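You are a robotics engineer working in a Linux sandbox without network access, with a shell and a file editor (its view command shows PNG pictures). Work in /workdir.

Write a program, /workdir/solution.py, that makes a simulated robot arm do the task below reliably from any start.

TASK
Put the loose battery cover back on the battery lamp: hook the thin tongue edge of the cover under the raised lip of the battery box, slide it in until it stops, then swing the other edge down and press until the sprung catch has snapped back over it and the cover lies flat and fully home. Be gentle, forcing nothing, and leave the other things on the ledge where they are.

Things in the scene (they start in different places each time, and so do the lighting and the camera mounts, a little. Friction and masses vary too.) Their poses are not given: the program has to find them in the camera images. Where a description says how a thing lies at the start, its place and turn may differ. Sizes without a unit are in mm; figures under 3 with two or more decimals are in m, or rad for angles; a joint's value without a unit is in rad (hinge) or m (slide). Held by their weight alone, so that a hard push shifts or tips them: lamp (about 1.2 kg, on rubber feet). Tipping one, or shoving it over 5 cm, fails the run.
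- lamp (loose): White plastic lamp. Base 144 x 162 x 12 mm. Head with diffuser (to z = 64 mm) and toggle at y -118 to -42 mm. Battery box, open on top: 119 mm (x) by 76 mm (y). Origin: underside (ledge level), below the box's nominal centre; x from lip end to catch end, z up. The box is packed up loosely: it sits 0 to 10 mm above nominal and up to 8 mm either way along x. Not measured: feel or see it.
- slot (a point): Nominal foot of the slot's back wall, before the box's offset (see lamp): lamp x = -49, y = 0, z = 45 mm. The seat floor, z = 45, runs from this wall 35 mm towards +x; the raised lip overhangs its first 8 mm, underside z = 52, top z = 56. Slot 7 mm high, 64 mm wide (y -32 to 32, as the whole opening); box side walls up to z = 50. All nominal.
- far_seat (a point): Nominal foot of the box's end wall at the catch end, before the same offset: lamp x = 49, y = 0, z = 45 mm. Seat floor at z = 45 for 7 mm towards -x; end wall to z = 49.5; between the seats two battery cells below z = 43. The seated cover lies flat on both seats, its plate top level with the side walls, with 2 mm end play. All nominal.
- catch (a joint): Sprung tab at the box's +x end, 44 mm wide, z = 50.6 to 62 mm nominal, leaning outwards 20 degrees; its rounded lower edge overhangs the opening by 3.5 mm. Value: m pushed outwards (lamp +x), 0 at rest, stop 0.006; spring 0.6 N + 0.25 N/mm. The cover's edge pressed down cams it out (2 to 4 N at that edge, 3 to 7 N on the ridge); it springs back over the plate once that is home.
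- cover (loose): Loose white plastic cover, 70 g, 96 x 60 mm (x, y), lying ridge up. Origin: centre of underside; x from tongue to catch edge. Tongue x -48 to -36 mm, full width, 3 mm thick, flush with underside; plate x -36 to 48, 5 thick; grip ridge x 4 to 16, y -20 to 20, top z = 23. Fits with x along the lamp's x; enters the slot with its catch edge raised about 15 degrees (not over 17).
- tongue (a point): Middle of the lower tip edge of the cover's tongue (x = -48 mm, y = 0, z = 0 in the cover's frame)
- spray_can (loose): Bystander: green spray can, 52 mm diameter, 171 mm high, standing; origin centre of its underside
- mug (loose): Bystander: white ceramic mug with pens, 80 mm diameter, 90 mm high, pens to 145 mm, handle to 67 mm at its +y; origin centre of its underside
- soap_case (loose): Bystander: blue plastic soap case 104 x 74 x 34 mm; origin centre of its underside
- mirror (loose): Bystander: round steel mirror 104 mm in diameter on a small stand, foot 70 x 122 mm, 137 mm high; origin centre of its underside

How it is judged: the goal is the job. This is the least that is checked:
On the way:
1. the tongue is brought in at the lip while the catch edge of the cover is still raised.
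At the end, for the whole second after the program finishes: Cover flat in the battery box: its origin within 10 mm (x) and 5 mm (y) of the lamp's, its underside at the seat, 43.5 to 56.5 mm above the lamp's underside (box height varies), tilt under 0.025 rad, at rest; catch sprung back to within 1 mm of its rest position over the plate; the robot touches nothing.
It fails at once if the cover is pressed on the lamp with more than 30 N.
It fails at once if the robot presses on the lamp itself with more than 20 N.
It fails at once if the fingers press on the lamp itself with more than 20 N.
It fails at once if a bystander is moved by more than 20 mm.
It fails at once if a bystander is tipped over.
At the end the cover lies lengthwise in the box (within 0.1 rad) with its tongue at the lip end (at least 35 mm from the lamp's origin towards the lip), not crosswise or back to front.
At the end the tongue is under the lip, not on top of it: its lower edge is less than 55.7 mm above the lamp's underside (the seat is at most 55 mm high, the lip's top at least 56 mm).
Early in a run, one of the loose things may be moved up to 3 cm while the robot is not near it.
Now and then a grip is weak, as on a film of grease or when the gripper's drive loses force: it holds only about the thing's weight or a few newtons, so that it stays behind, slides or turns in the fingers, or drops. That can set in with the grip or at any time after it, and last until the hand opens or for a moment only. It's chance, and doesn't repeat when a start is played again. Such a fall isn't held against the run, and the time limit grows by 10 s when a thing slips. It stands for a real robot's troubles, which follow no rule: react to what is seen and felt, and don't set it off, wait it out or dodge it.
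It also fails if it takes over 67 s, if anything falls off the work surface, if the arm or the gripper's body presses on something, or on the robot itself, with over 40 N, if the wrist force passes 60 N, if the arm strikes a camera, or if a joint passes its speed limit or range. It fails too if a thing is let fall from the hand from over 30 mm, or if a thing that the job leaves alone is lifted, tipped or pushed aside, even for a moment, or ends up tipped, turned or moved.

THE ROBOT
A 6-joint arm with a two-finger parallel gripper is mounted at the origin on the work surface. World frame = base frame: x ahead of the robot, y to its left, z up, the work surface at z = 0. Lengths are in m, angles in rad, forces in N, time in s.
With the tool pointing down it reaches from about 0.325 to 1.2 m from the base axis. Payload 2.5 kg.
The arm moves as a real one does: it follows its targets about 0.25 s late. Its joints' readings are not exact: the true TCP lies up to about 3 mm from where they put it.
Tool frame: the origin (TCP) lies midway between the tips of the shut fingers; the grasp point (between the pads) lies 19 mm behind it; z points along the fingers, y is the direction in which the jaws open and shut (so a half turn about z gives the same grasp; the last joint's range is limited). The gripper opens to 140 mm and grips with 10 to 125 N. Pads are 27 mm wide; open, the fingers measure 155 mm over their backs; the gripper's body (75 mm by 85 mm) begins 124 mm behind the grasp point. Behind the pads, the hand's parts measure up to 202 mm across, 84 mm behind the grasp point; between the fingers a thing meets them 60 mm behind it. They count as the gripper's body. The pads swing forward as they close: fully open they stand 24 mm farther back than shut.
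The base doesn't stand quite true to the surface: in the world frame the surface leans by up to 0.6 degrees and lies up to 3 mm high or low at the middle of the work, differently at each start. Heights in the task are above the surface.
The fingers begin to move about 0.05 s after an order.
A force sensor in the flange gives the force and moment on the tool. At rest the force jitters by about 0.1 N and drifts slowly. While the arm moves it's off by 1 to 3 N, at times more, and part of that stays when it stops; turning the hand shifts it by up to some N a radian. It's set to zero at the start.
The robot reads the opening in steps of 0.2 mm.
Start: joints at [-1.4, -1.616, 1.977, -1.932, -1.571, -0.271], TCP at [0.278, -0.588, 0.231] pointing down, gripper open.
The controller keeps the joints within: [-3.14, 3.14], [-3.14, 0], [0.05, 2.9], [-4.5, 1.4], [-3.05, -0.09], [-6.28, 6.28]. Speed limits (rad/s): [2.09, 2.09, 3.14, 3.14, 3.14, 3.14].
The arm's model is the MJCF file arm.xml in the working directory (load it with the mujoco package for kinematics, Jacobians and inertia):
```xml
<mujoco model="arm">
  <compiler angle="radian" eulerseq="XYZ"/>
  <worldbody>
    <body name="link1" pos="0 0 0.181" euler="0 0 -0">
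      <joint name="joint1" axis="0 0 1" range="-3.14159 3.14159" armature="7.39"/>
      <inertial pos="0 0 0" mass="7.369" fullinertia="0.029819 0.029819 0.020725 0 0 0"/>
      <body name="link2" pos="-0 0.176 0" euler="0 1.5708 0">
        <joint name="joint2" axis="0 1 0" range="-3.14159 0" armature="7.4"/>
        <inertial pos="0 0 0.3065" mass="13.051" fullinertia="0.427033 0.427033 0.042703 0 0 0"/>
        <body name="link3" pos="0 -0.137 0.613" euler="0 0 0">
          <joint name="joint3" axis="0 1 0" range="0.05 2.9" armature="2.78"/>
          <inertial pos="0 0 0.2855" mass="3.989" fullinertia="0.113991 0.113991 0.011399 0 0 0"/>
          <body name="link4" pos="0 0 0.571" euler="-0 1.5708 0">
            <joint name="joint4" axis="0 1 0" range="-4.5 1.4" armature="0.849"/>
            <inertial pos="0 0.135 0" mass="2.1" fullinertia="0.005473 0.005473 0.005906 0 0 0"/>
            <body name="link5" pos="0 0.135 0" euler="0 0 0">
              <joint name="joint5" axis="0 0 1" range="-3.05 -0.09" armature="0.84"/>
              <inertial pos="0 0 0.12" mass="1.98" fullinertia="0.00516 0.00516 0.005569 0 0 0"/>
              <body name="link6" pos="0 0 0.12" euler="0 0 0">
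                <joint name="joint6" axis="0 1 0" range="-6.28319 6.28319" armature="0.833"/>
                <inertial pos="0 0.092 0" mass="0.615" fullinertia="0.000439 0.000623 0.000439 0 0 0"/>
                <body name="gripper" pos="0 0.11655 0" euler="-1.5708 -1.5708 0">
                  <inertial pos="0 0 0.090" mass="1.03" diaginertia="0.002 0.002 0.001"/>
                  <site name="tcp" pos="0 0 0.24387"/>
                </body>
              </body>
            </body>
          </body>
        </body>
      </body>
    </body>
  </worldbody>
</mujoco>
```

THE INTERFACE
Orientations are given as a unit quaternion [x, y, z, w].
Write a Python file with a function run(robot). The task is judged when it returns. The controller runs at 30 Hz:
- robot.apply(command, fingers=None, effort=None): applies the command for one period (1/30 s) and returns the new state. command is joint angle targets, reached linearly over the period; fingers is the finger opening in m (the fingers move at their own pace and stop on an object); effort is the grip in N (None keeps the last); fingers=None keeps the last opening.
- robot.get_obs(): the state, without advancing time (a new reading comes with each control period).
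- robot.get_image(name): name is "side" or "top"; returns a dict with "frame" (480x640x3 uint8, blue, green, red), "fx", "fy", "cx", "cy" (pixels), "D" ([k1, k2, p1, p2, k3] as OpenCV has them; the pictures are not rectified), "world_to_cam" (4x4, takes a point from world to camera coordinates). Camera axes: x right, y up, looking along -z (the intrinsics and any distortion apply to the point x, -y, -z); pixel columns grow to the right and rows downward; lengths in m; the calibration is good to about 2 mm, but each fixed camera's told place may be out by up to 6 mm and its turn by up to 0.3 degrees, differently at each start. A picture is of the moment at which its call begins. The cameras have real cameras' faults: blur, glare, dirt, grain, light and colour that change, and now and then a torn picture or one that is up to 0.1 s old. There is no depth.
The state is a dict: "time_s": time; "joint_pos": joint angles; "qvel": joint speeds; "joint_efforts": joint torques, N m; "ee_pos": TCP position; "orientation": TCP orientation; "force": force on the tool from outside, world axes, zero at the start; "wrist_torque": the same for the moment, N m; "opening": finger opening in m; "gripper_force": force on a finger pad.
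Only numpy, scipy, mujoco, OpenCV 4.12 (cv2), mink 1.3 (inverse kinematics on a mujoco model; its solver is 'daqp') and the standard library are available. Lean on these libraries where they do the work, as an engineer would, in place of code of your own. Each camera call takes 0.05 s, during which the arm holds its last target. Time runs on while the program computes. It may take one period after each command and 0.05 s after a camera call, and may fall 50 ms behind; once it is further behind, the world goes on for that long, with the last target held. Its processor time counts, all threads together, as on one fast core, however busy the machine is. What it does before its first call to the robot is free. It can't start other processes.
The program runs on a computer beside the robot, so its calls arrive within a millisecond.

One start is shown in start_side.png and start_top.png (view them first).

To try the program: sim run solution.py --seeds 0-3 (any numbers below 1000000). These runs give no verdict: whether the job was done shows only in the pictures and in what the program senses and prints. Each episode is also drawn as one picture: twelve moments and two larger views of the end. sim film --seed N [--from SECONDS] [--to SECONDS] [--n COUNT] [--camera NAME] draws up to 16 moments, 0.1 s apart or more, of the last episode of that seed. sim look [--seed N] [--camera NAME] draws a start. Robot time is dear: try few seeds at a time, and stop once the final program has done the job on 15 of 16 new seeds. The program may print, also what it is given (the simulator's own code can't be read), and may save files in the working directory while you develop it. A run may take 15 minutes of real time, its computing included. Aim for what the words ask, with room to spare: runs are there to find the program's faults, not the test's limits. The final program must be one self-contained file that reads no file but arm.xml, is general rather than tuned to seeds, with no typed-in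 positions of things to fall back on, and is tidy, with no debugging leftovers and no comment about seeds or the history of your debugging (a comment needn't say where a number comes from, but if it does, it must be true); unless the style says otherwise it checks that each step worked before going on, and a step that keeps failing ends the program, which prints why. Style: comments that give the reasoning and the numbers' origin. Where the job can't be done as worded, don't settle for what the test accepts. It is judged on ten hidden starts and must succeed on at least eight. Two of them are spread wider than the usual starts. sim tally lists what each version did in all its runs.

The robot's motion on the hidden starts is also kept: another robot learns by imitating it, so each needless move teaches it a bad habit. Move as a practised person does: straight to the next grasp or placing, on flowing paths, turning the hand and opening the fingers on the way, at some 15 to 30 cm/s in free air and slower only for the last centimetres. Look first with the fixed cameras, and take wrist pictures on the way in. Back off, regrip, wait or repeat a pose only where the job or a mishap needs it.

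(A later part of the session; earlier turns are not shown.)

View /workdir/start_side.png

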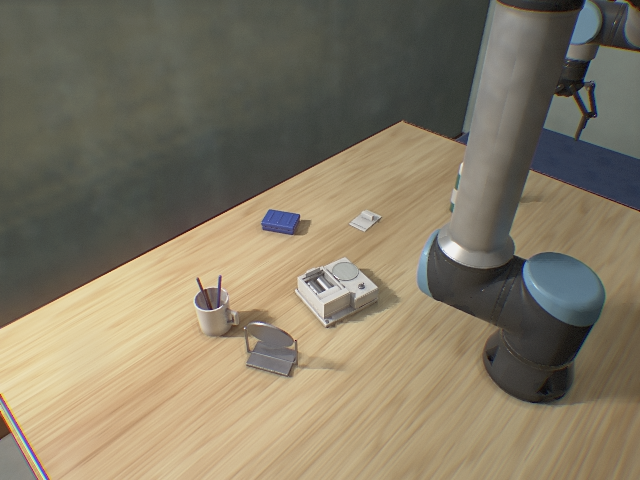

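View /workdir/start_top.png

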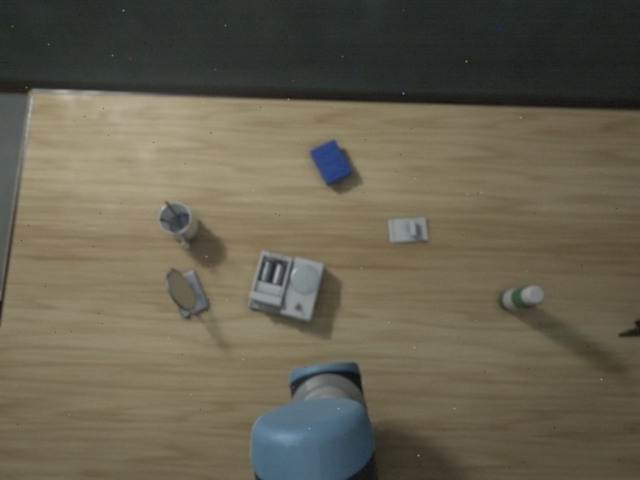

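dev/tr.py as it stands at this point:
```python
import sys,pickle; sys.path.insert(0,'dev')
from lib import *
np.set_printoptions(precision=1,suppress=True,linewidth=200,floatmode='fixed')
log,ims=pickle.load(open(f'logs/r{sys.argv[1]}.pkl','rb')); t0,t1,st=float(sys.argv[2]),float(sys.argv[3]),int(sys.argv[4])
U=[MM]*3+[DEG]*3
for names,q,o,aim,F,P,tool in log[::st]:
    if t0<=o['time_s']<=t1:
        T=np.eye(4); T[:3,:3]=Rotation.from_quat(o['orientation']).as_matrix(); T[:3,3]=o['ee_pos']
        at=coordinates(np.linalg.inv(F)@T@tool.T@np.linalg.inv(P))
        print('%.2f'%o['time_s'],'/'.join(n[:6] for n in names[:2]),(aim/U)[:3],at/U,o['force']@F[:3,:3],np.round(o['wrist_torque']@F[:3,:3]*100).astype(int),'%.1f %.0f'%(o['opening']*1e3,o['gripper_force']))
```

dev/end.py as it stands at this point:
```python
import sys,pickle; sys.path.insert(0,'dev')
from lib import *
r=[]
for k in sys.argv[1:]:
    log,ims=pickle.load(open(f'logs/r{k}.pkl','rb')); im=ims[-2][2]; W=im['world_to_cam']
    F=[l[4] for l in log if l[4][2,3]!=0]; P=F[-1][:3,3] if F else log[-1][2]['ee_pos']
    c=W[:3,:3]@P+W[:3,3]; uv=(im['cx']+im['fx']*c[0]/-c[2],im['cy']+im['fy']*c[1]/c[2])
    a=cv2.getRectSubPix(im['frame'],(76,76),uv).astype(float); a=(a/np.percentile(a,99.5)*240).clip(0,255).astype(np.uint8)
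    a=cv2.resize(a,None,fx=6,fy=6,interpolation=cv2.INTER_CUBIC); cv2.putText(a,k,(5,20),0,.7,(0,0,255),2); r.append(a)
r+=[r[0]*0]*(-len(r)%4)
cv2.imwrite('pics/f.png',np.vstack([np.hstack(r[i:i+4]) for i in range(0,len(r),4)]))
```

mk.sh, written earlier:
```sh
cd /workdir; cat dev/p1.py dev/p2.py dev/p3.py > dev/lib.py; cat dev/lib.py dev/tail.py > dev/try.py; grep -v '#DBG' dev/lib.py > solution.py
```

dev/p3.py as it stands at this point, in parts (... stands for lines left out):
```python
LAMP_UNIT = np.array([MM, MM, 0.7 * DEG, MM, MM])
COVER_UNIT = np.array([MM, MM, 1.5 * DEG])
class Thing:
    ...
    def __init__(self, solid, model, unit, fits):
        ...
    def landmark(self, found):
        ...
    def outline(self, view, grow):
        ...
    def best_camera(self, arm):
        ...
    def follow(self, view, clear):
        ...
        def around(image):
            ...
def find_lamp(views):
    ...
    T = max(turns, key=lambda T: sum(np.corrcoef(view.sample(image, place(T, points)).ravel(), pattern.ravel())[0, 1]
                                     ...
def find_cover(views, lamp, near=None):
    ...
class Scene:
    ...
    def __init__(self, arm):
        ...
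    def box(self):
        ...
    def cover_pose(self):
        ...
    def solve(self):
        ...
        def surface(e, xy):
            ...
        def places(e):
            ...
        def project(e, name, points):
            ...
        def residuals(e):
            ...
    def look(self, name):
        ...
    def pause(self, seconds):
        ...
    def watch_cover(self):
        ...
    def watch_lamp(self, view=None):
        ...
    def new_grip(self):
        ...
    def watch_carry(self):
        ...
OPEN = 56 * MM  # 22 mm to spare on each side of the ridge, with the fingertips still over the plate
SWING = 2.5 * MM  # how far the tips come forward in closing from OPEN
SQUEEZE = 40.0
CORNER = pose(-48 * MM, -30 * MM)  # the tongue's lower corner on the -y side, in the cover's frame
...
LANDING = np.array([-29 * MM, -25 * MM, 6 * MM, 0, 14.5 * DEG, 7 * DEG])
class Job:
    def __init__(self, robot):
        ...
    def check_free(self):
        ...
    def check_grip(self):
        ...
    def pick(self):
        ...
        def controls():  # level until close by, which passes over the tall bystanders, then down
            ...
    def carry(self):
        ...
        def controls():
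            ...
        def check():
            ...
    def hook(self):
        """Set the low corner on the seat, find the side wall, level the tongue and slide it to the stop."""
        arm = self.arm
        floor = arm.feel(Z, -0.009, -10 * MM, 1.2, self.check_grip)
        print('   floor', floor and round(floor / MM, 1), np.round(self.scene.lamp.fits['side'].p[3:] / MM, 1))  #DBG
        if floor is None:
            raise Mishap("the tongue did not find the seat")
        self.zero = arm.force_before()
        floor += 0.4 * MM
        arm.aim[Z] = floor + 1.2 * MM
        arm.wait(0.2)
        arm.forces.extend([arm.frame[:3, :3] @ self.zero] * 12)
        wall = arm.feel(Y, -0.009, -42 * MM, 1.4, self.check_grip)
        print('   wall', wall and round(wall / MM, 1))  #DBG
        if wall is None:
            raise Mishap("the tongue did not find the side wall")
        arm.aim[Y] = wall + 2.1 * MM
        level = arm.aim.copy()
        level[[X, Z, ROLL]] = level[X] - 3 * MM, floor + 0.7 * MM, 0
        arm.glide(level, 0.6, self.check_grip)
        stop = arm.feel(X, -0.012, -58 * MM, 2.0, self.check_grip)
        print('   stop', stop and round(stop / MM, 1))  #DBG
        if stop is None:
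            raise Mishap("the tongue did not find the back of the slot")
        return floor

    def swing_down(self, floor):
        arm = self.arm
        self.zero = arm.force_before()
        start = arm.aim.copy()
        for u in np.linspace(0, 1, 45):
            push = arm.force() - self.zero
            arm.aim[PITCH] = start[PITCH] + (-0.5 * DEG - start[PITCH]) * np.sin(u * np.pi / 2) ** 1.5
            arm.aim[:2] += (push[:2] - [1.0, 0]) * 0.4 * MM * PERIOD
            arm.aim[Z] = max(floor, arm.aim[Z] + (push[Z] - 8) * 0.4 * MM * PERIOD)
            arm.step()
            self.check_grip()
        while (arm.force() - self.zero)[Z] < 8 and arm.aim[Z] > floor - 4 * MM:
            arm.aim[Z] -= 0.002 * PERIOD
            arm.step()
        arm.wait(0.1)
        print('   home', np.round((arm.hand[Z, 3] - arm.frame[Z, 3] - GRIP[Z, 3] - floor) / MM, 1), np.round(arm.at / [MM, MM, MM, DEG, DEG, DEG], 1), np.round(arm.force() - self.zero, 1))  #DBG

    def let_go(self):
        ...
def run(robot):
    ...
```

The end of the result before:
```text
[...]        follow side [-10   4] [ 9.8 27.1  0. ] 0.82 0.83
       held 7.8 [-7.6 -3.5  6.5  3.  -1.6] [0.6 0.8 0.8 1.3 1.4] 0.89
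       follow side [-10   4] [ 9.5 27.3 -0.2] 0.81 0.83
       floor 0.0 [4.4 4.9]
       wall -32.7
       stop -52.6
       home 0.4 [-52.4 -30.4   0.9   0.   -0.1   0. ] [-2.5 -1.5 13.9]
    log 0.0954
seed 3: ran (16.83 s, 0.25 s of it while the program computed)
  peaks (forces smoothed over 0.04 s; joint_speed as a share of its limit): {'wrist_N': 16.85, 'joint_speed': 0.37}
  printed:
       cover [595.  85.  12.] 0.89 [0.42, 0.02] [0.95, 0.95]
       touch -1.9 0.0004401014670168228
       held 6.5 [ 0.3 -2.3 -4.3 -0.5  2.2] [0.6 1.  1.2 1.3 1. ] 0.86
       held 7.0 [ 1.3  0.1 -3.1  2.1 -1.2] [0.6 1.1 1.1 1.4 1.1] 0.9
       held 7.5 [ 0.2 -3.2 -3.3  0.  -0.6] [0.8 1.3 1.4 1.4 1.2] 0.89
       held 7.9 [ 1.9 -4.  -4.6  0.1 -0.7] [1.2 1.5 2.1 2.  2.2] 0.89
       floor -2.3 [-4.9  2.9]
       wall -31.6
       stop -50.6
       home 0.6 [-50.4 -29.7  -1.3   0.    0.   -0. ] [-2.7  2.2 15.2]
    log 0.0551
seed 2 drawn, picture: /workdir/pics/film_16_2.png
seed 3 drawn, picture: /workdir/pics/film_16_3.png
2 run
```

```bash
cd /workdir; python dev/tr.py 0.0954 0 9.5 6; python dev/tr.py 0.0954 9.5 16 2;  python dev/end.py 0.0954 0.0551
```

View /workdir/pics/f.png

```text
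0.62 travel/pick [ 278.4 -587.0  231.2] [ 277.9 -587.6  231.2 -154.7    0.0    0.0] [-0.1  0.0 -0.1] [0 0 0] 140.0 0
0.82 travel/pick [ 291.1 -570.3  231.2] [ 279.4 -585.6  231.2 -154.7    0.0   -0.0] [-0.3 -0.6  0.2] [-9  7  0] 96.8 0
1.02 travel/pick [ 320.4 -532.0  230.9] [ 291.2 -570.6  231.2 -154.6    0.0   -0.0] [-0.4 -1.3  0.6] [-12  10   1] 56.2 0
1.22 travel/pick [ 354.3 -487.7  230.0] [ 317.1 -537.4  230.9 -154.0    0.0   -0.0] [-0.9 -1.0  0.1] [-4  3  0] 56.0 0
1.42 travel/pick [ 388.1 -443.5  228.5] [ 349.5 -495.7  230.3 -152.5    0.0    0.0] [ 0.7 -1.1 -1.9] [ 0 -1  1] 56.0 0
1.62 travel/pick [ 421.5 -399.8  226.3] [ 383.0 -452.1  228.8 -149.9    0.0    0.0] [ 0.5  0.1 -0.8] [ 0  0 -1] 56.0 0
1.82 travel/pick [ 454.5 -356.6  223.0] [ 416.5 -408.4  226.6 -146.1    0.0    0.0] [ 0.6  0.8 -1.0] [ 0 -1 -1] 56.0 0
2.02 travel/pick [ 486.8 -314.4  218.4] [ 449.4 -365.3  223.4 -140.9    0.0    0.0] [-0.7  0.9 -0.1] [0 0 0] 56.0 0
2.27 travel/pick [ 525.7 -263.5  210.1] [ 489.5 -312.7  217.7 -132.3    0.0    0.0] [ 1.0  0.4 -0.1] [-1  1 -2] 56.0 0
2.52 travel/pick [ 562.0 -216.0  197.9] [ 528.4 -261.9  209.0 -120.9    0.0    0.0] [0.7 1.7 0.2] [ 7 -8 -1] 56.0 0
2.72 travel/pick [ 588.5 -181.3  183.8] [ 557.1 -224.2  199.4 -110.1    0.0    0.0] [-0.0  2.2 -0.5] [-1  0 -1] 56.0 0
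2.97 travel/pick [ 616.9 -144.2  157.2] [ 590.3 -180.6  181.5  -93.7    0.0    0.0] [0.1 2.4 0.5] [ 5 -5 -1] 56.0 0
3.17 travel/pick [ 633.9 -121.9  122.2] [ 612.8 -151.2  160.2  -79.5    0.0    0.0] [-0.1  3.3  0.6] [ 1 -3  0] 56.0 0
3.42 travel/pick [ 642.8 -110.4   57.3] [ 633.9 -123.8  115.3  -64.7    0.0    0.0] [-0.8  3.7  1.0] [ 4 -7  0] 56.0 0
3.62 travel/pick [ 643.3 -109.7   20.9] [ 641.5 -113.7   67.6  -60.8   -0.0   -0.0] [-1.6  3.1 -0.2] [ 0 -5  1] 56.0 0
3.87 travel/pick [ 643.3 -109.6   10.2] [ 643.1 -110.3   26.7  -59.8   -0.0   -0.0] [-1.3  3.4  0.0] [-4 -1  0] 56.0 0
4.07 travel/pick [ 643.3 -109.6    7.3] [ 643.2 -109.7   13.5  -59.7   -0.0   -0.0] [-0.6  3.3 -0.3] [-4 -1  1] 56.0 0
4.27 feel/pick [ 643.3 -109.6    6.1] [ 643.3 -109.6    8.6  -59.7   -0.0   -0.0] [-1.0  3.6  0.3] [-4 -1  1] 56.0 0
4.47 feel/pick [ 643.3 -109.6    4.9] [ 643.3 -109.6    6.5  -59.7   -0.0   -0.0] [-1.0  4.0  0.4] [-6 -1  1] 56.0 0
4.67 feel/pick [ 643.3 -109.6    3.7] [ 643.3 -109.6    5.2  -59.7   -0.0   -0.0] [-0.9  3.8  0.7] [-5 -1  1] 56.0 0
4.87 feel/pick [ 643.3 -109.6    2.5] [ 643.3 -109.6    3.9  -59.7    0.0    0.0] [-0.9  3.7  0.4] [-4 -1  1] 56.0 0
5.07 feel/pick [ 643.3 -109.6    1.3] [ 643.3 -109.6    2.7  -59.7   -0.0    0.0] [-1.3  3.5  0.1] [-4 -1  2] 56.0 0
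5.27 feel/pick [ 643.3 -109.6    0.1] [ 643.3 -109.6    1.5  -59.7    0.0    0.0] [-1.0  3.5  0.2] [-4 -1  1] 56.0 0
5.47 wait/pick [ 643.3 -109.6    4.8] [ 643.7 -109.8    0.7  -59.7    0.0    0.0] [-5.1  5.3 14.9] [ 91 152   4] 56.0 7
5.72 wait/pick [ 643.3 -109.6    4.8] [ 643.4 -109.6    3.6  -59.7    0.0    0.0] [-1.4  3.4  0.3] [-4 -1  0] 37.8 0
5.92 wait/pick [ 643.3 -109.6    4.8] [ 643.4 -109.7    4.6  -59.7    0.0    0.0] [-1.7  3.6 -0.4] [-4  0  1] 9.8 40
6.17 travel/carry [ 643.3 -109.6   19.7] [ 643.2 -109.6    5.8  -59.7   -0.0   -0.0] [-1.3  3.6 -0.7] [-4 -4  0] 9.8 40
6.37 travel/carry [ 642.4 -106.1   61.5] [ 643.1 -109.4   19.7  -59.7   -0.0   -0.0] [-1.5  4.3 -2.0] [-4 -2  0] 9.8 40
6.57 travel/carry [634.2 -75.8 104.1] [ 642.4 -104.5   56.0  -59.3    0.1    0.0] [-0.2  2.6 -1.5] [-21  -7   0] 9.8 40
6.82 travel/carry [617.7 -14.7 122.9] [633.3 -68.4 101.4 -54.5   2.0   1.0] [0.2 3.4 0.7] [-11   0   0] 9.8 40
7.02 travel/carry [603.9  36.4 128.2] [621.0 -22.4 119.0 -48.2   4.3   2.1] [-1.4  3.5 -0.3] [ 2 16  1] 9.8 40
7.27 travel/carry [586.5 100.7 129.5] [603.9  41.0 127.5 -39.9   7.4   3.6] [-2.6  3.8  0.8] [17 35  3] 9.8 40
7.47 travel/carry [572.4 152.3 126.6] [590.2  91.6 128.9 -33.5   9.8   4.8] [-2.5  3.5 -0.5] [ 3 45  2] 9.8 40
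7.67 travel/carry [559.5 199.8 115.2] [576.3 143.1 126.2 -27.3  12.1   5.9] [-2.6  4.0 -0.2] [-1 58  3] 9.8 40
7.92 travel/carry [555.5 214.5  89.5] [561.5 195.9 110.2 -22.1  14.0   6.8] [-4.1  4.3 -0.5] [ 8 72  7] 9.8 40
8.12 travel/carry [555.3 214.7  82.7] [556.7 210.6  93.7 -21.1  14.4   6.9] [-3.6  4.2 -0.5] [-6 70  3] 9.8 40
8.32 feel/hook [-28.9 -25.0   5.4] [-28.4 -25.7   9.8  -0.0  14.5   7.0] [-4.6  2.2 -1.1] [-35  61   3] 9.8 40
8.52 feel/hook [-28.9 -25.0   3.6] [-28.9 -25.2   6.1   0.0  14.5   7.0] [-4.1  1.9 -0.8] [-34  59   2] 9.8 40
8.72 feel/hook [-28.9 -25.0   1.8] [-29.0 -25.1   4.0   0.0  14.5   7.0] [-4.4  1.9 -0.9] [-34  59   3] 9.8 40
8.92 feel/hook [-28.9 -25.0   0.0] [-29.0 -25.0   2.1   0.0  14.5   7.0] [-4.2  1.8 -0.8] [-34  59   2] 9.8 40
9.12 feel/hook [-28.9 -25.0  -1.8] [-29.0 -25.0   0.3   0.0  14.5   7.0] [-4.5  2.3  0.7] [-36  57   1] 9.8 40
9.32 wait/hook [-28.9 -25.0   1.6] [-28.9 -25.0  -0.1   0.0  14.5   7.0] [-5.1  1.6  1.2] [-40  66   2] 9.8 41
9.52 feel/hook [-28.9 -26.5   1.6] [-28.9 -25.2   1.2   0.0  14.5   7.0] [-4.8  1.9 -0.5] [-32  58   2] 9.8 40
9.58 feel/hook [-28.9 -27.1   1.6] [-29.0 -25.5   1.3   0.0  14.5   7.0] [-4.5  2.0 -0.8] [-34  58   2] 9.8 40
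9.65 feel/hook [-28.9 -27.7   1.6] [-29.0 -25.9   1.4   0.0  14.5   7.0] [-4.6  1.9 -0.5] [-34  58   2] 9.8 40
9.72 feel/hook [-28.9 -28.3   1.6] [-29.0 -26.4   1.5   0.0  14.5   7.0] [-4.3  2.2 -0.2] [-35  58   1] 9.8 40
9.78 feel/hook [-28.9 -28.9   1.6] [-29.0 -26.9   1.5   0.0  14.5   7.0] [-4.8  2.1 -0.7] [-35  58   2] 9.8 40
9.85 feel/hook [-28.9 -29.5   1.6] [-29.0 -27.5   1.6   0.0  14.5   7.0] [-4.7  2.1 -0.7] [-35  58   2] 9.8 40
9.92 feel/hook [-28.9 -30.1   1.6] [-29.0 -28.0   1.6   0.0  14.5   7.0] [-4.6  1.8 -1.1] [-33  58   3] 9.8 40
9.98 feel/hook [-28.9 -30.7   1.6] [-29.0 -28.6   1.6   0.0  14.5   7.0] [-4.8  2.1 -0.9] [-34  59   2] 9.8 40
10.05 feel/hook [-28.9 -31.3   1.6] [-29.0 -29.2   1.6   0.0  14.5   7.0] [-4.5  2.1 -0.6] [-35  58   3] 9.8 40
10.12 feel/hook [-28.9 -31.9   1.6] [-29.0 -29.8   1.6   0.0  14.5   7.0] [-4.3  2.1 -1.3] [-35  60   2] 9.8 40
10.18 feel/hook [-28.9 -32.5   1.6] [-29.0 -30.4   1.6   0.0  14.5   7.0] [-4.7  1.7 -1.0] [-34  59   3] 9.8 40
10.25 feel/hook [-28.9 -33.1   1.6] [-29.0 -31.0   1.6   0.0  14.5   7.0] [-4.5  1.8 -1.2] [-35  60   3] 9.8 40
10.32 feel/hook [-28.9 -33.7   1.6] [-29.0 -31.6   1.6   0.0  14.5   7.0] [-4.4  2.3 -1.5] [-35  60   3] 9.8 40
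10.38 feel/hook [-28.9 -34.3   1.6] [-29.0 -32.2   1.6   0.0  14.5   7.0] [-4.8  3.1 -0.9] [-17  56   4] 9.8 40
10.45 feel/hook [-28.9 -34.9   1.6] [-29.0 -32.7   1.6   0.0  14.5   7.0] [-4.2  5.0 -1.6] [67 45 12] 9.8 40
10.52 glide/hook [-29.1 -30.6   1.6] [-28.9 -33.1   1.7   0.0  14.5   7.0] [-3.8  6.9 -2.1] [144  35  21] 9.8 40
10.58 glide/hook [-29.3 -30.6   1.6] [-29.0 -32.9   1.7   0.0  14.5   7.0] [-3.8  5.2 -1.8] [94 49 15] 9.8 40
10.65 glide/hook [-29.7 -30.6   1.5] [-29.1 -32.3   1.6   0.0  14.5   6.9] [-4.3  3.0 -1.1] [-4 57  4] 9.8 40
10.72 glide/hook [-30.2 -30.6   1.4] [-29.2 -31.9   1.6   0.0  14.5   6.5] [-4.3  2.6 -1.1] [-36  59   1] 9.8 40
10.78 glide/hook [-30.7 -30.6   1.3] [-29.5 -31.5   1.5   0.0  14.5   6.0] [-4.5  1.9 -0.9] [-33  59   2] 9.8 40
10.85 glide/hook [-31.2 -30.6   1.3] [-29.8 -31.2   1.4   0.0  14.5   5.2] [-4.4  1.4 -0.8] [-28  58   1] 9.8 40
10.92 glide/hook [-31.6 -30.6   1.2] [-30.2 -31.0   1.2   0.0  14.5   4.3] [-4.4  1.7 -0.5] [-23  59   2] 9.8 40
10.98 glide/hook [-31.8 -30.6   1.2] [-30.6 -30.9   1.2  -0.0  14.4   3.4] [-4.3  2.2 -0.9] [-18  59   2] 9.8 40
11.05 glide/hook [-31.9 -30.6   1.1] [-31.0 -30.8   1.1  -0.0  14.4   2.4] [-4.4  2.4 -0.7] [-12  60   3] 9.8 40
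11.12 feel/hook [-32.7 -30.6   1.1] [-31.3 -30.7   1.1   0.0  14.5   1.6] [-4.9  2.6 -0.7] [-7 58  3] 9.8 40
11.18 feel/hook [-33.5 -30.6   1.1] [-31.7 -30.6   1.1   0.0  14.5   1.0] [-4.2  2.5 -0.9] [-3 58  4] 9.8 40
11.25 feel/hook [-34.3 -30.6   1.1] [-32.1 -30.6   1.1   0.0  14.5   0.6] [-4.9  2.5 -1.1] [-3 58  3] 9.8 40
11.32 feel/hook [-35.1 -30.6   1.1] [-32.7 -30.6   1.1   0.0  14.5   0.4] [-4.6  2.3 -0.5] [-3 58  2] 9.8 40
11.38 feel/hook [-35.9 -30.6   1.1] [-33.4 -30.6   1.1   0.0  14.5   0.2] [-4.3  1.9 -1.0] [-3 58  2] 9.8 40
11.45 feel/hook [-36.7 -30.6   1.1] [-34.1 -30.6   1.1   0.0  14.5   0.1] [-4.5  1.9 -1.0] [-2 58  3] 9.8 40
11.52 feel/hook [-37.5 -30.6   1.1] [-34.8 -30.6   1.1   0.0  14.5   0.1] [-4.1  2.1 -1.2] [-3 59  3] 9.8 40
11.58 feel/hook [-38.3 -30.6   1.1] [-35.6 -30.6   1.1   0.0  14.5   0.0] [-4.0  2.2 -1.6] [-2 58  2] 9.8 40
11.65 feel/hook [-39.1 -30.6   1.1] [-36.4 -30.6   1.1   0.0  14.5   0.0] [-4.4  1.9 -0.9] [-3 59  2] 9.8 40
11.72 feel/hook [-39.9 -30.6   1.1] [-37.2 -30.6   1.1   0.0  14.5   0.0] [-4.1  2.2 -0.8] [-3 59  2] 9.8 40
11.78 feel/hook [-40.7 -30.6   1.1] [-38.0 -30.6   1.1   0.0  14.5   0.0] [-3.9  2.3 -0.7] [-3 58  3] 9.8 40
11.85 feel/hook [-41.5 -30.6   1.1] [-38.8 -30.6   1.1   0.0  14.5   0.0] [-3.9  2.3 -0.6] [-3 59  3] 9.8 40
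11.92 feel/hook [-42.3 -30.6   1.1] [-39.6 -30.6   1.1   0.0  14.5   0.0] [-4.4  2.3 -0.5] [-3 59  3] 9.8 40
11.98 feel/hook [-43.1 -30.6   1.1] [-40.4 -30.6   1.1   0.0  14.5  -0.0] [-4.2  2.3 -0.6] [-4 58  3] 9.8 40
12.05 feel/hook [-43.9 -30.6   1.1] [-41.2 -30.6   1.1   0.0  14.5  -0.0] [-3.8  2.2 -0.8] [-3 59  3] 9.8 40
12.12 feel/hook [-44.7 -30.6   1.1] [-42.0 -30.6   1.1   0.0  14.5  -0.0] [-4.0  2.4 -1.3] [-3 58  3] 9.8 40
12.18 feel/hook [-45.5 -30.6   1.1] [-42.8 -30.6   1.1   0.0  14.5  -0.0] [-4.0  2.5 -1.0] [-4 58  2] 9.8 40
12.25 feel/hook [-46.3 -30.6   1.1] [-43.6 -30.6   1.1   0.0  14.5  -0.0] [-3.9  2.4 -1.0] [-3 58  3] 9.8 40
12.32 feel/hook [-47.1 -30.6   1.1] [-44.4 -30.6   1.1   0.0  14.5  -0.0] [-4.2  2.2 -0.9] [-3 58  2] 9.8 40
12.38 feel/hook [-47.9 -30.6   1.1] [-45.2 -30.6   1.1   0.0  14.5  -0.0] [-4.2  2.2 -0.9] [-2 58  2] 9.8 40
12.45 feel/hook [-48.7 -30.6   1.1] [-46.0 -30.6   1.1   0.0  14.5  -0.0] [-4.0  2.3 -1.0] [-3 58  3] 9.8 40
12.52 feel/hook [-49.5 -30.6   1.1] [-46.8 -30.6   1.1   0.0  14.5  -0.0] [-3.9  2.0 -1.2] [-3 58  3] 9.8 40
12.58 feel/hook [-50.3 -30.6   1.1] [-47.6 -30.6   1.1   0.0  14.5  -0.0] [-4.1  2.0 -1.2] [-3 58  2] 9.8 40
12.65 feel/hook [-51.1 -30.6   1.1] [-48.4 -30.6   1.1   0.0  14.5  -0.0] [-4.3  1.9 -0.9] [-3 58  2] 9.8 40
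12.72 feel/hook [-51.9 -30.6   1.1] [-49.2 -30.6   1.1   0.0  14.5  -0.0] [-4.2  2.1 -0.7] [-3 58  3] 9.8 40
12.78 feel/hook [-52.7 -30.6   1.1] [-50.0 -30.6   1.1   0.0  14.5  -0.0] [-4.3  2.4 -0.9] [-3 57  3] 9.8 40
12.85 feel/hook [-53.5 -30.6   1.1] [-50.8 -30.6   1.1   0.0  14.5  -0.0] [-4.6  2.2 -0.5] [-2 57  3] 9.8 40
12.92 feel/hook [-54.3 -30.6   1.1] [-51.6 -30.6   1.1   0.0  14.5  -0.0] [-4.6  2.0 -0.8] [-3 57  2] 9.8 40
12.98 feel/hook [-55.1 -30.6   1.1] [-52.3 -30.6   1.1   0.0  14.5  -0.0] [-2.1  1.6 -1.8] [-14 -21  -2] 9.8 40
13.05 swing_/run [-52.5 -30.6   1.0] [-52.8 -30.6   1.3   0.0  14.5  -0.0] [ 0.4  2.1 -1.9] [ -21 -102   -3] 9.8 40
13.12 swing_/run [-52.4 -30.6   0.8] [-53.3 -30.6   1.3   0.0  14.5   0.0] [-0.5  1.7 -1.9] [-21 -89  -1] 9.8 40
13.18 swing_/run [-52.4 -30.6   0.5] [-53.2 -30.6   1.3   0.0  14.5   0.0] [-1.2  1.6 -1.6] [-19 -60  -1] 9.8 40
13.25 swing_/run [-52.3 -30.6   0.4] [-53.0 -30.6   1.1   0.0  14.4   0.0] [-3.4  2.2 -0.3] [-7  3  0] 9.8 40
13.32 swing_/run [-52.3 -30.6   0.4] [-52.9 -30.6   0.9   0.0  14.1   0.0] [-4.3  2.6  0.1] [ 0 45  2] 9.8 40
13.38 swing_/run [-52.3 -30.6   0.4] [-52.7 -30.6   0.7   0.0  13.7   0.0] [-5.0  1.8  0.9] [ 1 67  2] 9.8 41
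13.45 swing_/run [-52.4 -30.6   0.4] [-52.5 -30.6   0.6   0.0  13.1  -0.0] [-5.6  1.8  1.6] [-3 67  2] 9.8 41
13.52 swing_/run [-52.4 -30.6   0.4] [-52.4 -30.5   0.5   0.0  12.4  -0.0] [-5.5  2.1  2.0] [-3 67  2] 9.8 41
13.58 swing_/run [-52.5 -30.6   0.4] [-52.4 -30.5   0.5   0.0  11.7  -0.0] [-5.4  1.8  1.9] [-3 68  3] 9.8 41
13.65 swing_/run [-52.5 -30.6   0.4] [-52.3 -30.5   0.5   0.0  10.8  -0.0] [-5.0  2.6  2.6] [-5 67  3] 9.8 41
13.72 swing_/run [-52.6 -30.6   0.4] [-52.3 -30.5   0.4   0.0   9.9  -0.0] [-5.2  2.0  2.5] [-5 69  3] 9.8 41
13.78 swing_/run [-52.6 -30.6   0.4] [-52.4 -30.5   0.4   0.0   9.0  -0.0] [-5.0  2.2  2.5] [-6 66  3] 9.8 41
13.85 swing_/run [-52.7 -30.6   0.4] [-52.4 -30.5   0.4   0.0   8.1  -0.0] [-5.1  1.5  3.4] [-10  64   1] 9.8 41
13.92 swing_/run [-52.7 -30.6   0.4] [-52.4 -30.5   0.4   0.0   7.1  -0.0] [-5.2  2.2  3.7] [-16  67   2] 9.8 41
13.98 swing_/run [-52.8 -30.6   0.4] [-52.4 -30.5   0.5   0.0   6.2  -0.0] [-5.6  2.1  3.7] [-18  63   3] 9.8 41
14.05 swing_/run [-52.9 -30.6   0.4] [-52.4 -30.5   0.5   0.0   5.2  -0.0] [-5.2  2.1  4.4] [-20  56   3] 9.8 41
14.12 swing_/run [-52.9 -30.7   0.4] [-52.5 -30.5   0.5   0.0   4.3  -0.0] [-5.0  2.2  3.1] [-16  48   2] 9.8 41
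14.18 swing_/run [-53.0 -30.7   0.4] [-52.6 -30.5   0.5   0.0   3.5  -0.0] [-4.6  2.1  3.4] [-15  40   2] 9.8 41
14.25 swing_/run [-53.0 -30.7   0.4] [-52.6 -30.6   0.5   0.0   2.7  -0.0] [-4.6  2.2  3.2] [-12  35   2] 9.8 41
14.32 swing_/run [-53.0 -30.6   0.4] [-52.6 -30.6   0.5   0.0   2.0  -0.0] [-4.8  2.9  3.4] [-9 33  2] 9.8 41
14.38 swing_/run [-53.1 -30.6   0.4] [-52.7 -30.6   0.5   0.0   1.4  -0.0] [-4.5  2.2  2.3] [-3 27  3] 9.8 41
14.45 swing_/run [-53.1 -30.6   0.4] [-52.8 -30.6   0.5   0.0   0.9   0.0] [-4.2  2.4  3.1] [-2 15  3] 9.8 41
14.52 swing_/run [-53.1 -30.6   0.4] [-52.7 -30.5   0.6   0.0   0.5   0.0] [-4.8  1.8  6.8] [-23  33   3] 9.8 41
14.58 wait/swing_ [-53.1 -30.6   0.4] [-52.5 -30.4   0.8   0.0   0.1   0.0] [-6.4  1.2 10.9] [-59  74   3] 9.8 41
14.65 wait/swing_ [-53.1 -30.6   0.4] [-52.4 -30.4   0.9   0.0  -0.1   0.0] [-6.7  0.4 13.6] [-82  98   4] 9.8 42
14.72 wait/let_go [535.3 217.5  57.4] [536.1 217.5  57.4 -20.9  -0.2   0.0] [-2.6  3.8  2.4] [-6  6  3] 12.1 3
14.78 wait/let_go [535.3 217.5  57.4] [535.5 217.5  56.9 -20.9  -0.4   0.0] [-3.5  3.9 -0.4] [-5 -2  4] 27.7 0
14.85 wait/let_go [535.3 217.5  57.4] [535.3 217.5  57.0 -20.9  -0.4   0.0] [-3.4  3.8 -0.1] [-6 -5  3] 29.9 0
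14.92 glide/let_go [535.3 217.5  59.5] [535.3 217.5  57.1 -20.9  -0.5   0.0] [-3.4  3.8 -0.1] [-4 -5  3] 29.9 0
14.98 glide/let_go [535.3 217.5  65.0] [535.3 217.5  57.4 -20.9  -0.5  -0.0] [-3.5  3.9 -0.1] [-6 -5  3] 29.9 0
15.05 glide/let_go [535.3 217.5  73.0] [535.2 217.5  58.5 -20.9  -0.5  -0.0] [-3.2  4.1 -0.6] [-5 -5  3] 29.9 0
15.12 glide/let_go [535.3 217.5  82.4] [535.1 217.5  61.2 -20.9  -0.5  -0.0] [-4.0  3.9 -0.7] [-5 -4  3] 29.9 0
15.18 glide/let_go [535.3 217.5  92.4] [535.1 217.5  65.8 -20.9  -0.5  -0.0] [-3.6  4.2 -0.8] [-5 -6  3] 29.9 0
15.25 glide/let_go [535.3 217.5 101.9] [535.2 217.5  72.2 -20.9  -0.5  -0.0] [-3.6  4.0 -1.2] [-6 -4  3] 29.9 0
15.32 glide/let_go [535.3 217.5 109.9] [535.4 217.5  79.9 -20.9  -0.5  -0.0] [-3.7  4.0  0.3] [-6 -5  3] 29.9 0
15.38 glide/let_go [535.3 217.5 115.4] [535.5 217.5  88.3 -20.9  -0.5  -0.0] [-3.3  4.0  0.3] [-5 -4  3] 29.9 0
15.45 glide/let_go [535.3 217.5 117.4] [535.6 217.5  96.5 -20.9  -0.5   0.0] [-3.4  3.4  0.9] [-4 -5  3] 29.9 0
15.52 wait/let_go [535.3 217.5 117.4] [535.7 217.6 103.6 -20.9  -0.5   0.0] [-3.5  3.6  0.8] [-6 -4  3] 29.9 0
15.58 wait/let_go [535.3 217.5 117.4] [535.7 217.6 108.9 -20.9  -0.5   0.0] [-3.4  3.8  0.5] [-5 -4  3] 29.9 0
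15.65 wait/let_go [535.3 217.5 117.4] [535.7 217.6 112.4 -20.9  -0.5   0.0] [-3.1  3.9  0.2] [-5 -5  3] 29.9 0
```

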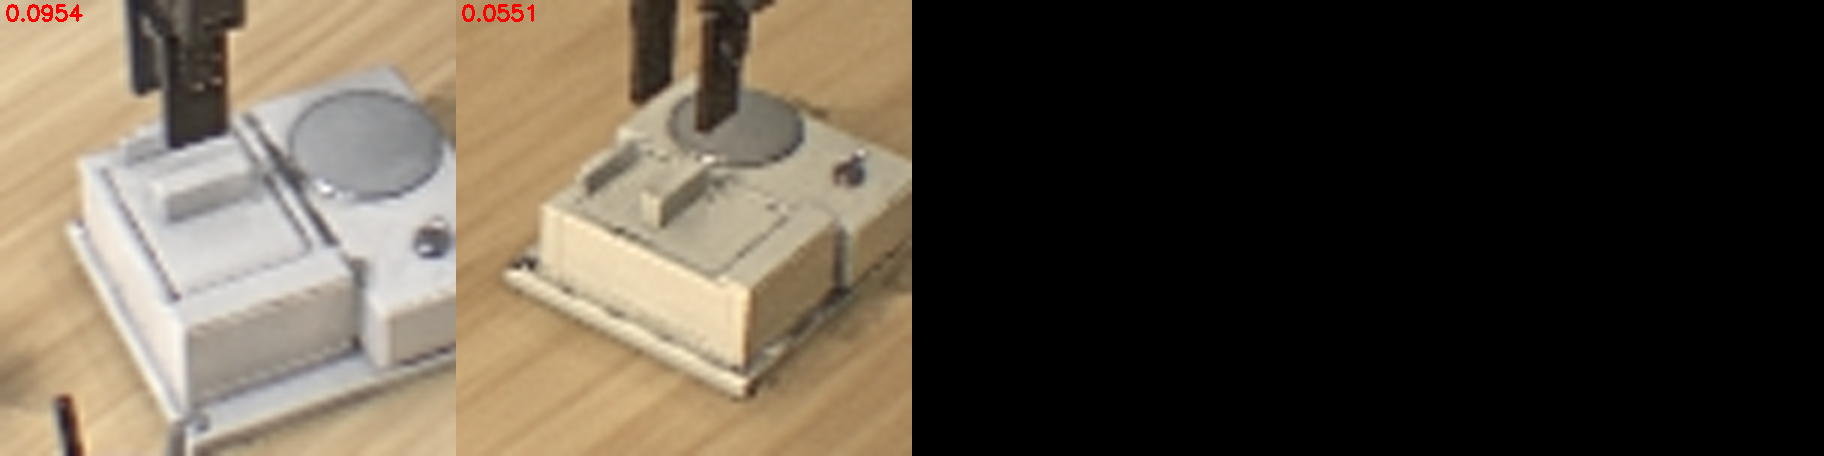

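```bash
cd /workdir; python - <<'E'
s=open('dev/p3.py').read()
s=s.replace("floor += 0.4 * MM","floor += 0.7 * MM").replace("floor + 1.2 * MM","floor + 1.0 * MM").replace("floor + 0.7 * MM, 0","floor + 0.5 * MM, 0")
s=s.replace("arm.aim[Z] = max(floor, arm.aim[Z] + (push[Z] - 8)","arm.aim[Z] = max(floor + 0.4 * MM, arm.aim[Z] + (push[Z] - 7)").replace("(arm.force() - self.zero)[Z] < 8 and","(arm.force() - self.zero)[Z] < 7 and").replace("0.002 * PERIOD","0.0015 * PERIOD")
open('dev/p3.py','w').write(s)
E
sh dev/mk.sh; sim run dev/try.py --seeds 4-11 | grep -v drawn
```

```text
seed 4: ran (14.48 s, 0.33 s of it while the program computed)
  peaks (forces smoothed over 0.04 s; joint_speed as a share of its limit): {'wrist_N': 55.14, 'joint_speed': 0.46}
  printed:
       cover [ 645. -160.   48.] 0.86 [0.33, -0.1] [0.93, 0.92]
       touch 3.3 0.005535713576352672
       held 5.2 [-0.8  5.1  3.2 -0.6 -3.8] [0.7 1.9 3.8 3.1 1.9] 0.78
       held 5.6 [-0.7  4.9  4.5  1.1 -3.2] [0.6 2.1 3.6 2.3 1.5] 0.81
       held 6.0 [ 0.1  5.3  4.6  0.9 -2.5] [0.7 2.1 2.9 2.4 1.3] 0.79
       held 6.4 [ 0.3  3.2  5.   2.6 -1.4] [0.8 1.4 1.2 1.7 1.2] 0.88
       held 6.8 [-0.   3.1  5.6  3.2 -2. ] [1.1 1.2 1.3 2.1 1.9] 0.82
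       floor -0.4 [2.3 8.2]
       wall -34.1
       stop -30.3
       home 12.5 [-27.9 -30.5  12.1  -0.    0.5   0.1] [ 0.9 -0.1 25.8]
    log 0.0158
seed 5: ran (18.48 s, 0.3 s of it while the program computed)
  peaks (forces smoothed over 0.04 s; joint_speed as a share of its limit): {'wrist_N': 10.53, 'joint_speed': 0.6}
  printed:
       cover [570. 190.  36.] 0.88 [-0.08, 0.29] [0.94, 0.92]
       follow side [-1 -6] [ 18.7 -13.8   0. ] 0.92 0.92
       follow side [-1 -6] [ 18.7 -13.8   0.1] 0.91 0.92
       follow side [-1 -6] [ 18.8 -13.7  -0. ] 0.91 0.92
       touch -0.2 0.0024548702969086032
       held 6.5 [-0.4 -1.5 -0.2  1.6  0.6] [0.5 0.7 2.  2.1 1. ] 0.69
       held 6.9 [-0.1 -1.5  0.6  1.1  1. ] [0.5 1.  1.7 1.7 1.2] 0.76
       held 7.3 [-0.2 -0.8  0.2  0.9  0.7] [0.5 1.1 2.7 2.4 1.2] 0.66
       held 7.8 [ 1.6 -1.2 -1.8  2.6  0.1] [0.5 0.8 1.  1.2 1.1] 0.76
       held 8.2 [ 0.5 -0.   0.3  0.9 -0.4] [0.7 0.8 0.8 1.1 1.3] 0.88
       held 8.7 [ 0.3  0.1  1.3  1.  -0.7] [0.9 1.1 1.1 1.5 2.4] 0.91
       held 9.1 [ 1.1  0.9  0.3 -0.6 -0.3] [1.2 1.5 1.9 2.3 3.7] 0.85
       floor -4.2 [8.2 7. ]
       wall -34.8
       stop -47.8
       home 0.3 [-47.7 -32.8  -2.8   0.   -0.4  -0. ] [-0.   1.6  9.5]
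    log 0.0995
seed 6: ran (17.25 s, 0.33 s of it while the program computed)
  peaks (forces smoothed over 0.04 s; joint_speed as a share of its limit): {'wrist_N': 24.53, 'joint_speed': 0.63}
  printed:
       cover [ 580. -140.  156.] 0.91 [0.22, -0.04] [0.93, 0.98]
       touch 2.3 0.004773331604007877
       held 5.3 [-0.5 -3.8  3.3  2.3 -1.5] [0.5 1.  0.7 1.2 1.2] 0.95
       held 5.7 [-0.9 -3.6  3.   2.  -1.6] [0.7 1.  1.1 1.3 1.2] 0.94
       held 6.1 [ 0.  -2.5  3.7  1.2 -0.8] [0.7 1.  0.8 1.2 1.8] 0.92
       held 6.5 [-0.4 -2.7  1.4  0.2  1.3] [0.5 0.8 0.7 1.1 1. ] 0.94
       held 7.0 [-0.5 -2.6  1.9  2.3  3. ] [0.4 0.8 1.  1.1 0.8] 0.93
       held 7.4 [-1.2 -2.7  3.5  0.6 -1.2] [0.4 1.  2.1 1.8 0.6] 0.93
       held 7.8 [-1.2 -3.1  3.4  1.1 -1.1] [0.5 0.9 0.9 1.4 2.2] 0.95
       floor -2.0 [-6.  -1.9]
       wall -34.2
       stop -50.5
       home 1.8 [-50.2 -31.7   0.3  -0.    0.1   0. ] [-4.9 -2.  18.1]
    log 0.0263
seed 7: ran (17.08 s, 0.18 s of it while the program computed)
  peaks (forces smoothed over 0.04 s; joint_speed as a share of its limit): {'wrist_N': 14.18, 'joint_speed': 0.32}
  printed:
       cover [595. 140. 144.] 0.88 [-0.04, 0.29] [0.95, 0.95]
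       touch 2.1 0.004522978972645267
       follow side [-7 -2] [24.   8.7 -0.7] 0.8 0.88
       held 6.2 [-2.4 -1.6 -0.9  2.6 -1.1] [0.6 0.8 0.8 1.2 1.4] 0.9
       follow side [-8 -2] [23.9  8.6 -0.7] 0.79 0.88
       held 6.8 [-1.8 -1.2 -0.9  2.4 -1.5] [0.8 0.9 0.9 1.2 1.3] 0.81
       follow side [-7 -2] [22.9  8.7 -0.3] 0.79 0.88
       held 7.4 [-3.2 -0.9  1.   2.1 -0.6] [0.7 1.1 1.  1.6 2.6] 0.84
       follow side [-7 -2] [22.4  8.9  0.1] 0.84 0.88
       held 7.9 [-3.9 -0.7  2.   1.3  2.2] [0.8 1.3 1.3 1.7 3.2] 0.93
       floor -3.2 [-1.1  5. ]
       wall -34.4
       stop -48.7
       home 0.4 [-48.7 -32.6  -1.9  -0.   -0.3  -0. ] [-2.1  0.2  9.9]
    log 0.0098
seed 8: ran (16.96 s, 0.44 s of it while the program computed)
  peaks (forces smoothed over 0.04 s; joint_speed as a share of its limit): {'wrist_N': 13.93, 'joint_speed': 0.35}
  printed:
       cover [ 535. -265.  108.] 0.89 [0.01, 0.3] [0.92, 0.94]
       follow side [-5 -1] [16.1  4.8  0. ] 0.94 0.94
       follow side [-5 -1] [16.1  4.7 -0. ] 0.93 0.94
       follow side [-5 -1] [16.1  4.7 -0.1] 0.94 0.94
       follow side [-5 -1] [16.1  4.7  0.2] 0.94 0.94
       touch 0.1 0.0024942712610645235
       held 5.5 [ 7.3 -2.8 -4.7  1.3 -0.3] [0.9 1.3 1.1 1.7 1.7] 0.9
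       held 5.9 [ 7.3 -3.1 -4.9  2.8  1. ] [1.  1.5 1.2 1.8 1.9] 0.88
       held 6.3 [ 7.6 -2.9 -5.9  2.4  0.7] [1.  1.3 1.1 1.6 1.6] 0.9
       held 6.7 [ 6.6 -0.3 -5.  -1.9 -0.3] [0.7 0.5 0.8 0.7 1. ] 0.94
       held 7.1 [ 5.8 -1.4 -4.9 -1.4  2.4] [0.6 0.8 0.8 1.3 1.3] 0.88
       held 7.6 [ 2.3 -0.5 -0.2 -0.4  3.5] [0.8 0.8 1.2 1.  0.9] 0.89
       held 8.0 [ 4.6 -1.3 -1.1  1.4  4.5] [0.7 1.1 1.4 1.8 1.7] 0.85
       floor -0.6 [1.1 1.1]
       wall -29.1
       stop -49.8
       home 0.1 [-49.6 -27.    0.6   0.   -0.4  -0. ] [-2.7  0.3 10.2]
    log 0.0846
seed 9: ran (18.45 s, 0.38 s of it while the program computed)
  peaks (forces smoothed over 0.04 s; joint_speed as a share of its limit): {'wrist_N': 10.37, 'joint_speed': 0.73}
  printed:
       cover [645. 100.  48.] 0.69 [-0.08, 0.27] [0.92, 0.9]
       follow side [-2  5] [-13.9  19.4  -0.5] 0.9 0.9
       follow side [-2  5] [-14.   19.5  -0.3] 0.9 0.9
       follow side [-2  5] [-14.1  19.6  -0.3] 0.9 0.9
       follow side [-2  5] [-14.   19.5  -0.3] 0.9 0.9
       touch -0.2 0.0013881445606237115
       held 6.4 [-4.6  7.2 -0.2  0.4  3. ] [0.6 1.7 2.9 2.5 2. ] 0.67
       held 6.8 [-4.8  6.9 -0.7  0.6  4.9] [0.7 1.4 2.2 2.  1.4] 0.7
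       held 7.2 [-4.5  8.3 -2.6  2.3  1.5] [0.6 1.6 3.2 2.7 2.1] 0.61
       held 7.6 [-4.2  8.5 -1.9 -0.   2.8] [0.6 0.9 1.2 1.3 1.1] 0.8
       held 8.0 [-5.6  8.6 -2.1  2.1  0.5] [0.6 0.8 0.8 1.2 1.5] 0.91
       held 8.4 [-4.8  8.2 -2.1  2.7 -0.2] [0.9 1.5 1.2 1.9 2.9] 0.9
       held 8.8 [-5.5  8.8 -3.   1.4 -1.4] [1.5 2.6 3.9 2.5 2.2] 0.81
       floor -2.4 [1.2 6.9]
       wall -31.9
       stop -53.4
       home -0.3 [-53.5 -30.   -1.5   0.   -0.5  -0. ] [-1.2  1.8 10.1]
    log 0.0752
seed 10: ran (16.16 s, 0.19 s of it while the program computed)
  peaks (forces smoothed over 0.04 s; joint_speed as a share of its limit): {'wrist_N': 12.79, 'joint_speed': 0.23}
  printed:
       cover [ 480. -255.   60.] 0.84 [-0.03, 0.29] [0.92, 0.95]
       touch 1.5 0.003470365760951572
       follow side [1 4] [-13.6   9.9  -0.2] 0.85 0.86
       held 4.8 [-3.   6.5 -4.8  2.7  0.1] [0.7 1.1 1.6 1.8 1. ] 0.92
       follow side [1 4] [-13.6  10.   -0.1] 0.85 0.86
       held 5.3 [-2.6  6.1 -5.2  3.9 -0.4] [0.6 1.  1.4 1.4 1.1] 0.92
       follow side [1 4] [-13.6  10.   -0.2] 0.85 0.86
       held 5.9 [-2.6  5.6 -4.3  1.4  1.6] [0.7 0.8 0.8 1.1 1.1] 0.92
       follow side [1 4] [-13.6   9.9  -0.2] 0.85 0.86
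       held 6.4 [-2.1  4.7 -4.9  2.7  0.2] [0.6 0.6 0.7 0.9 1.3] 0.94
       follow side [1 4] [-13.6   9.8  -0.2] 0.85 0.86
       held 7.1 [-2.8  3.1 -2.   4.3 -0.8] [0.7 0.9 1.  1.3 1.8] 0.94
       floor 1.6 [8.8 7. ]
       wall -31.2
       stop -52.8
       home 0.0 [-52.8 -29.    2.8  -0.   -0.4   0. ] [-2.9 -1.  10.1]
    log 0.0252
seed 11: ran (17.96 s, 0.54 s of it while the program computed)
  peaks (forces smoothed over 0.04 s; joint_speed as a share of its limit): {'wrist_N': 12.18, 'joint_speed': 0.4}
  printed:
       cover [ 595. -190.  168.] 0.81 [0.15, 0.0] [0.97, 0.96]
       follow side [ 3 -4] [  5.9 -20.5   0.1] 0.96 0.96
       follow side [ 3 -4] [  5.8 -20.7   0.1] 0.95 0.96
       follow side [ 3 -3] [  5.8 -20.4  -0.1] 0.96 0.96
       touch -1.9 0.0005026944394666971
       held 6.0 [-4.4 -4.8 -1.   1.5  0.4] [0.9 1.2 1.2 1.3 1.1] 0.91
       held 6.5 [-3.7 -4.8  0.   1.2  0.6] [1.  1.4 1.2 1.6 1.5] 0.91
       held 6.9 [-3.1 -3.3  1.3 -1.   1. ] [0.7 1.2 1.1 1.5 1. ] 0.89
       held 7.4 [-4.  -3.4  0.   0.5 -0.4] [0.4 1.  2.6 2.2 1.3] 0.71
       held 7.8 [-1.8 -4.2 -4.3  2.9 -0.2] [0.4 0.7 0.8 1.1 0.7] 0.8
       held 8.2 [-1.2 -5.3 -2.6  1.6 -0.3] [1.1 0.8 1.2 1.3 1.8] 0.83
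       held 8.6 [-2.2 -5.  -1.   0.5 -2.9] [0.7 0.7 1.  1.1 2.6] 0.79
       floor -4.2 [4.7 3.3]
       wall -31.0
       stop -47.0
       home 0.0 [-46.6 -28.9  -3.   -0.   -0.4   0. ] [ 0.4 -1.4  8.8]
    log 0.0347
8 run
```

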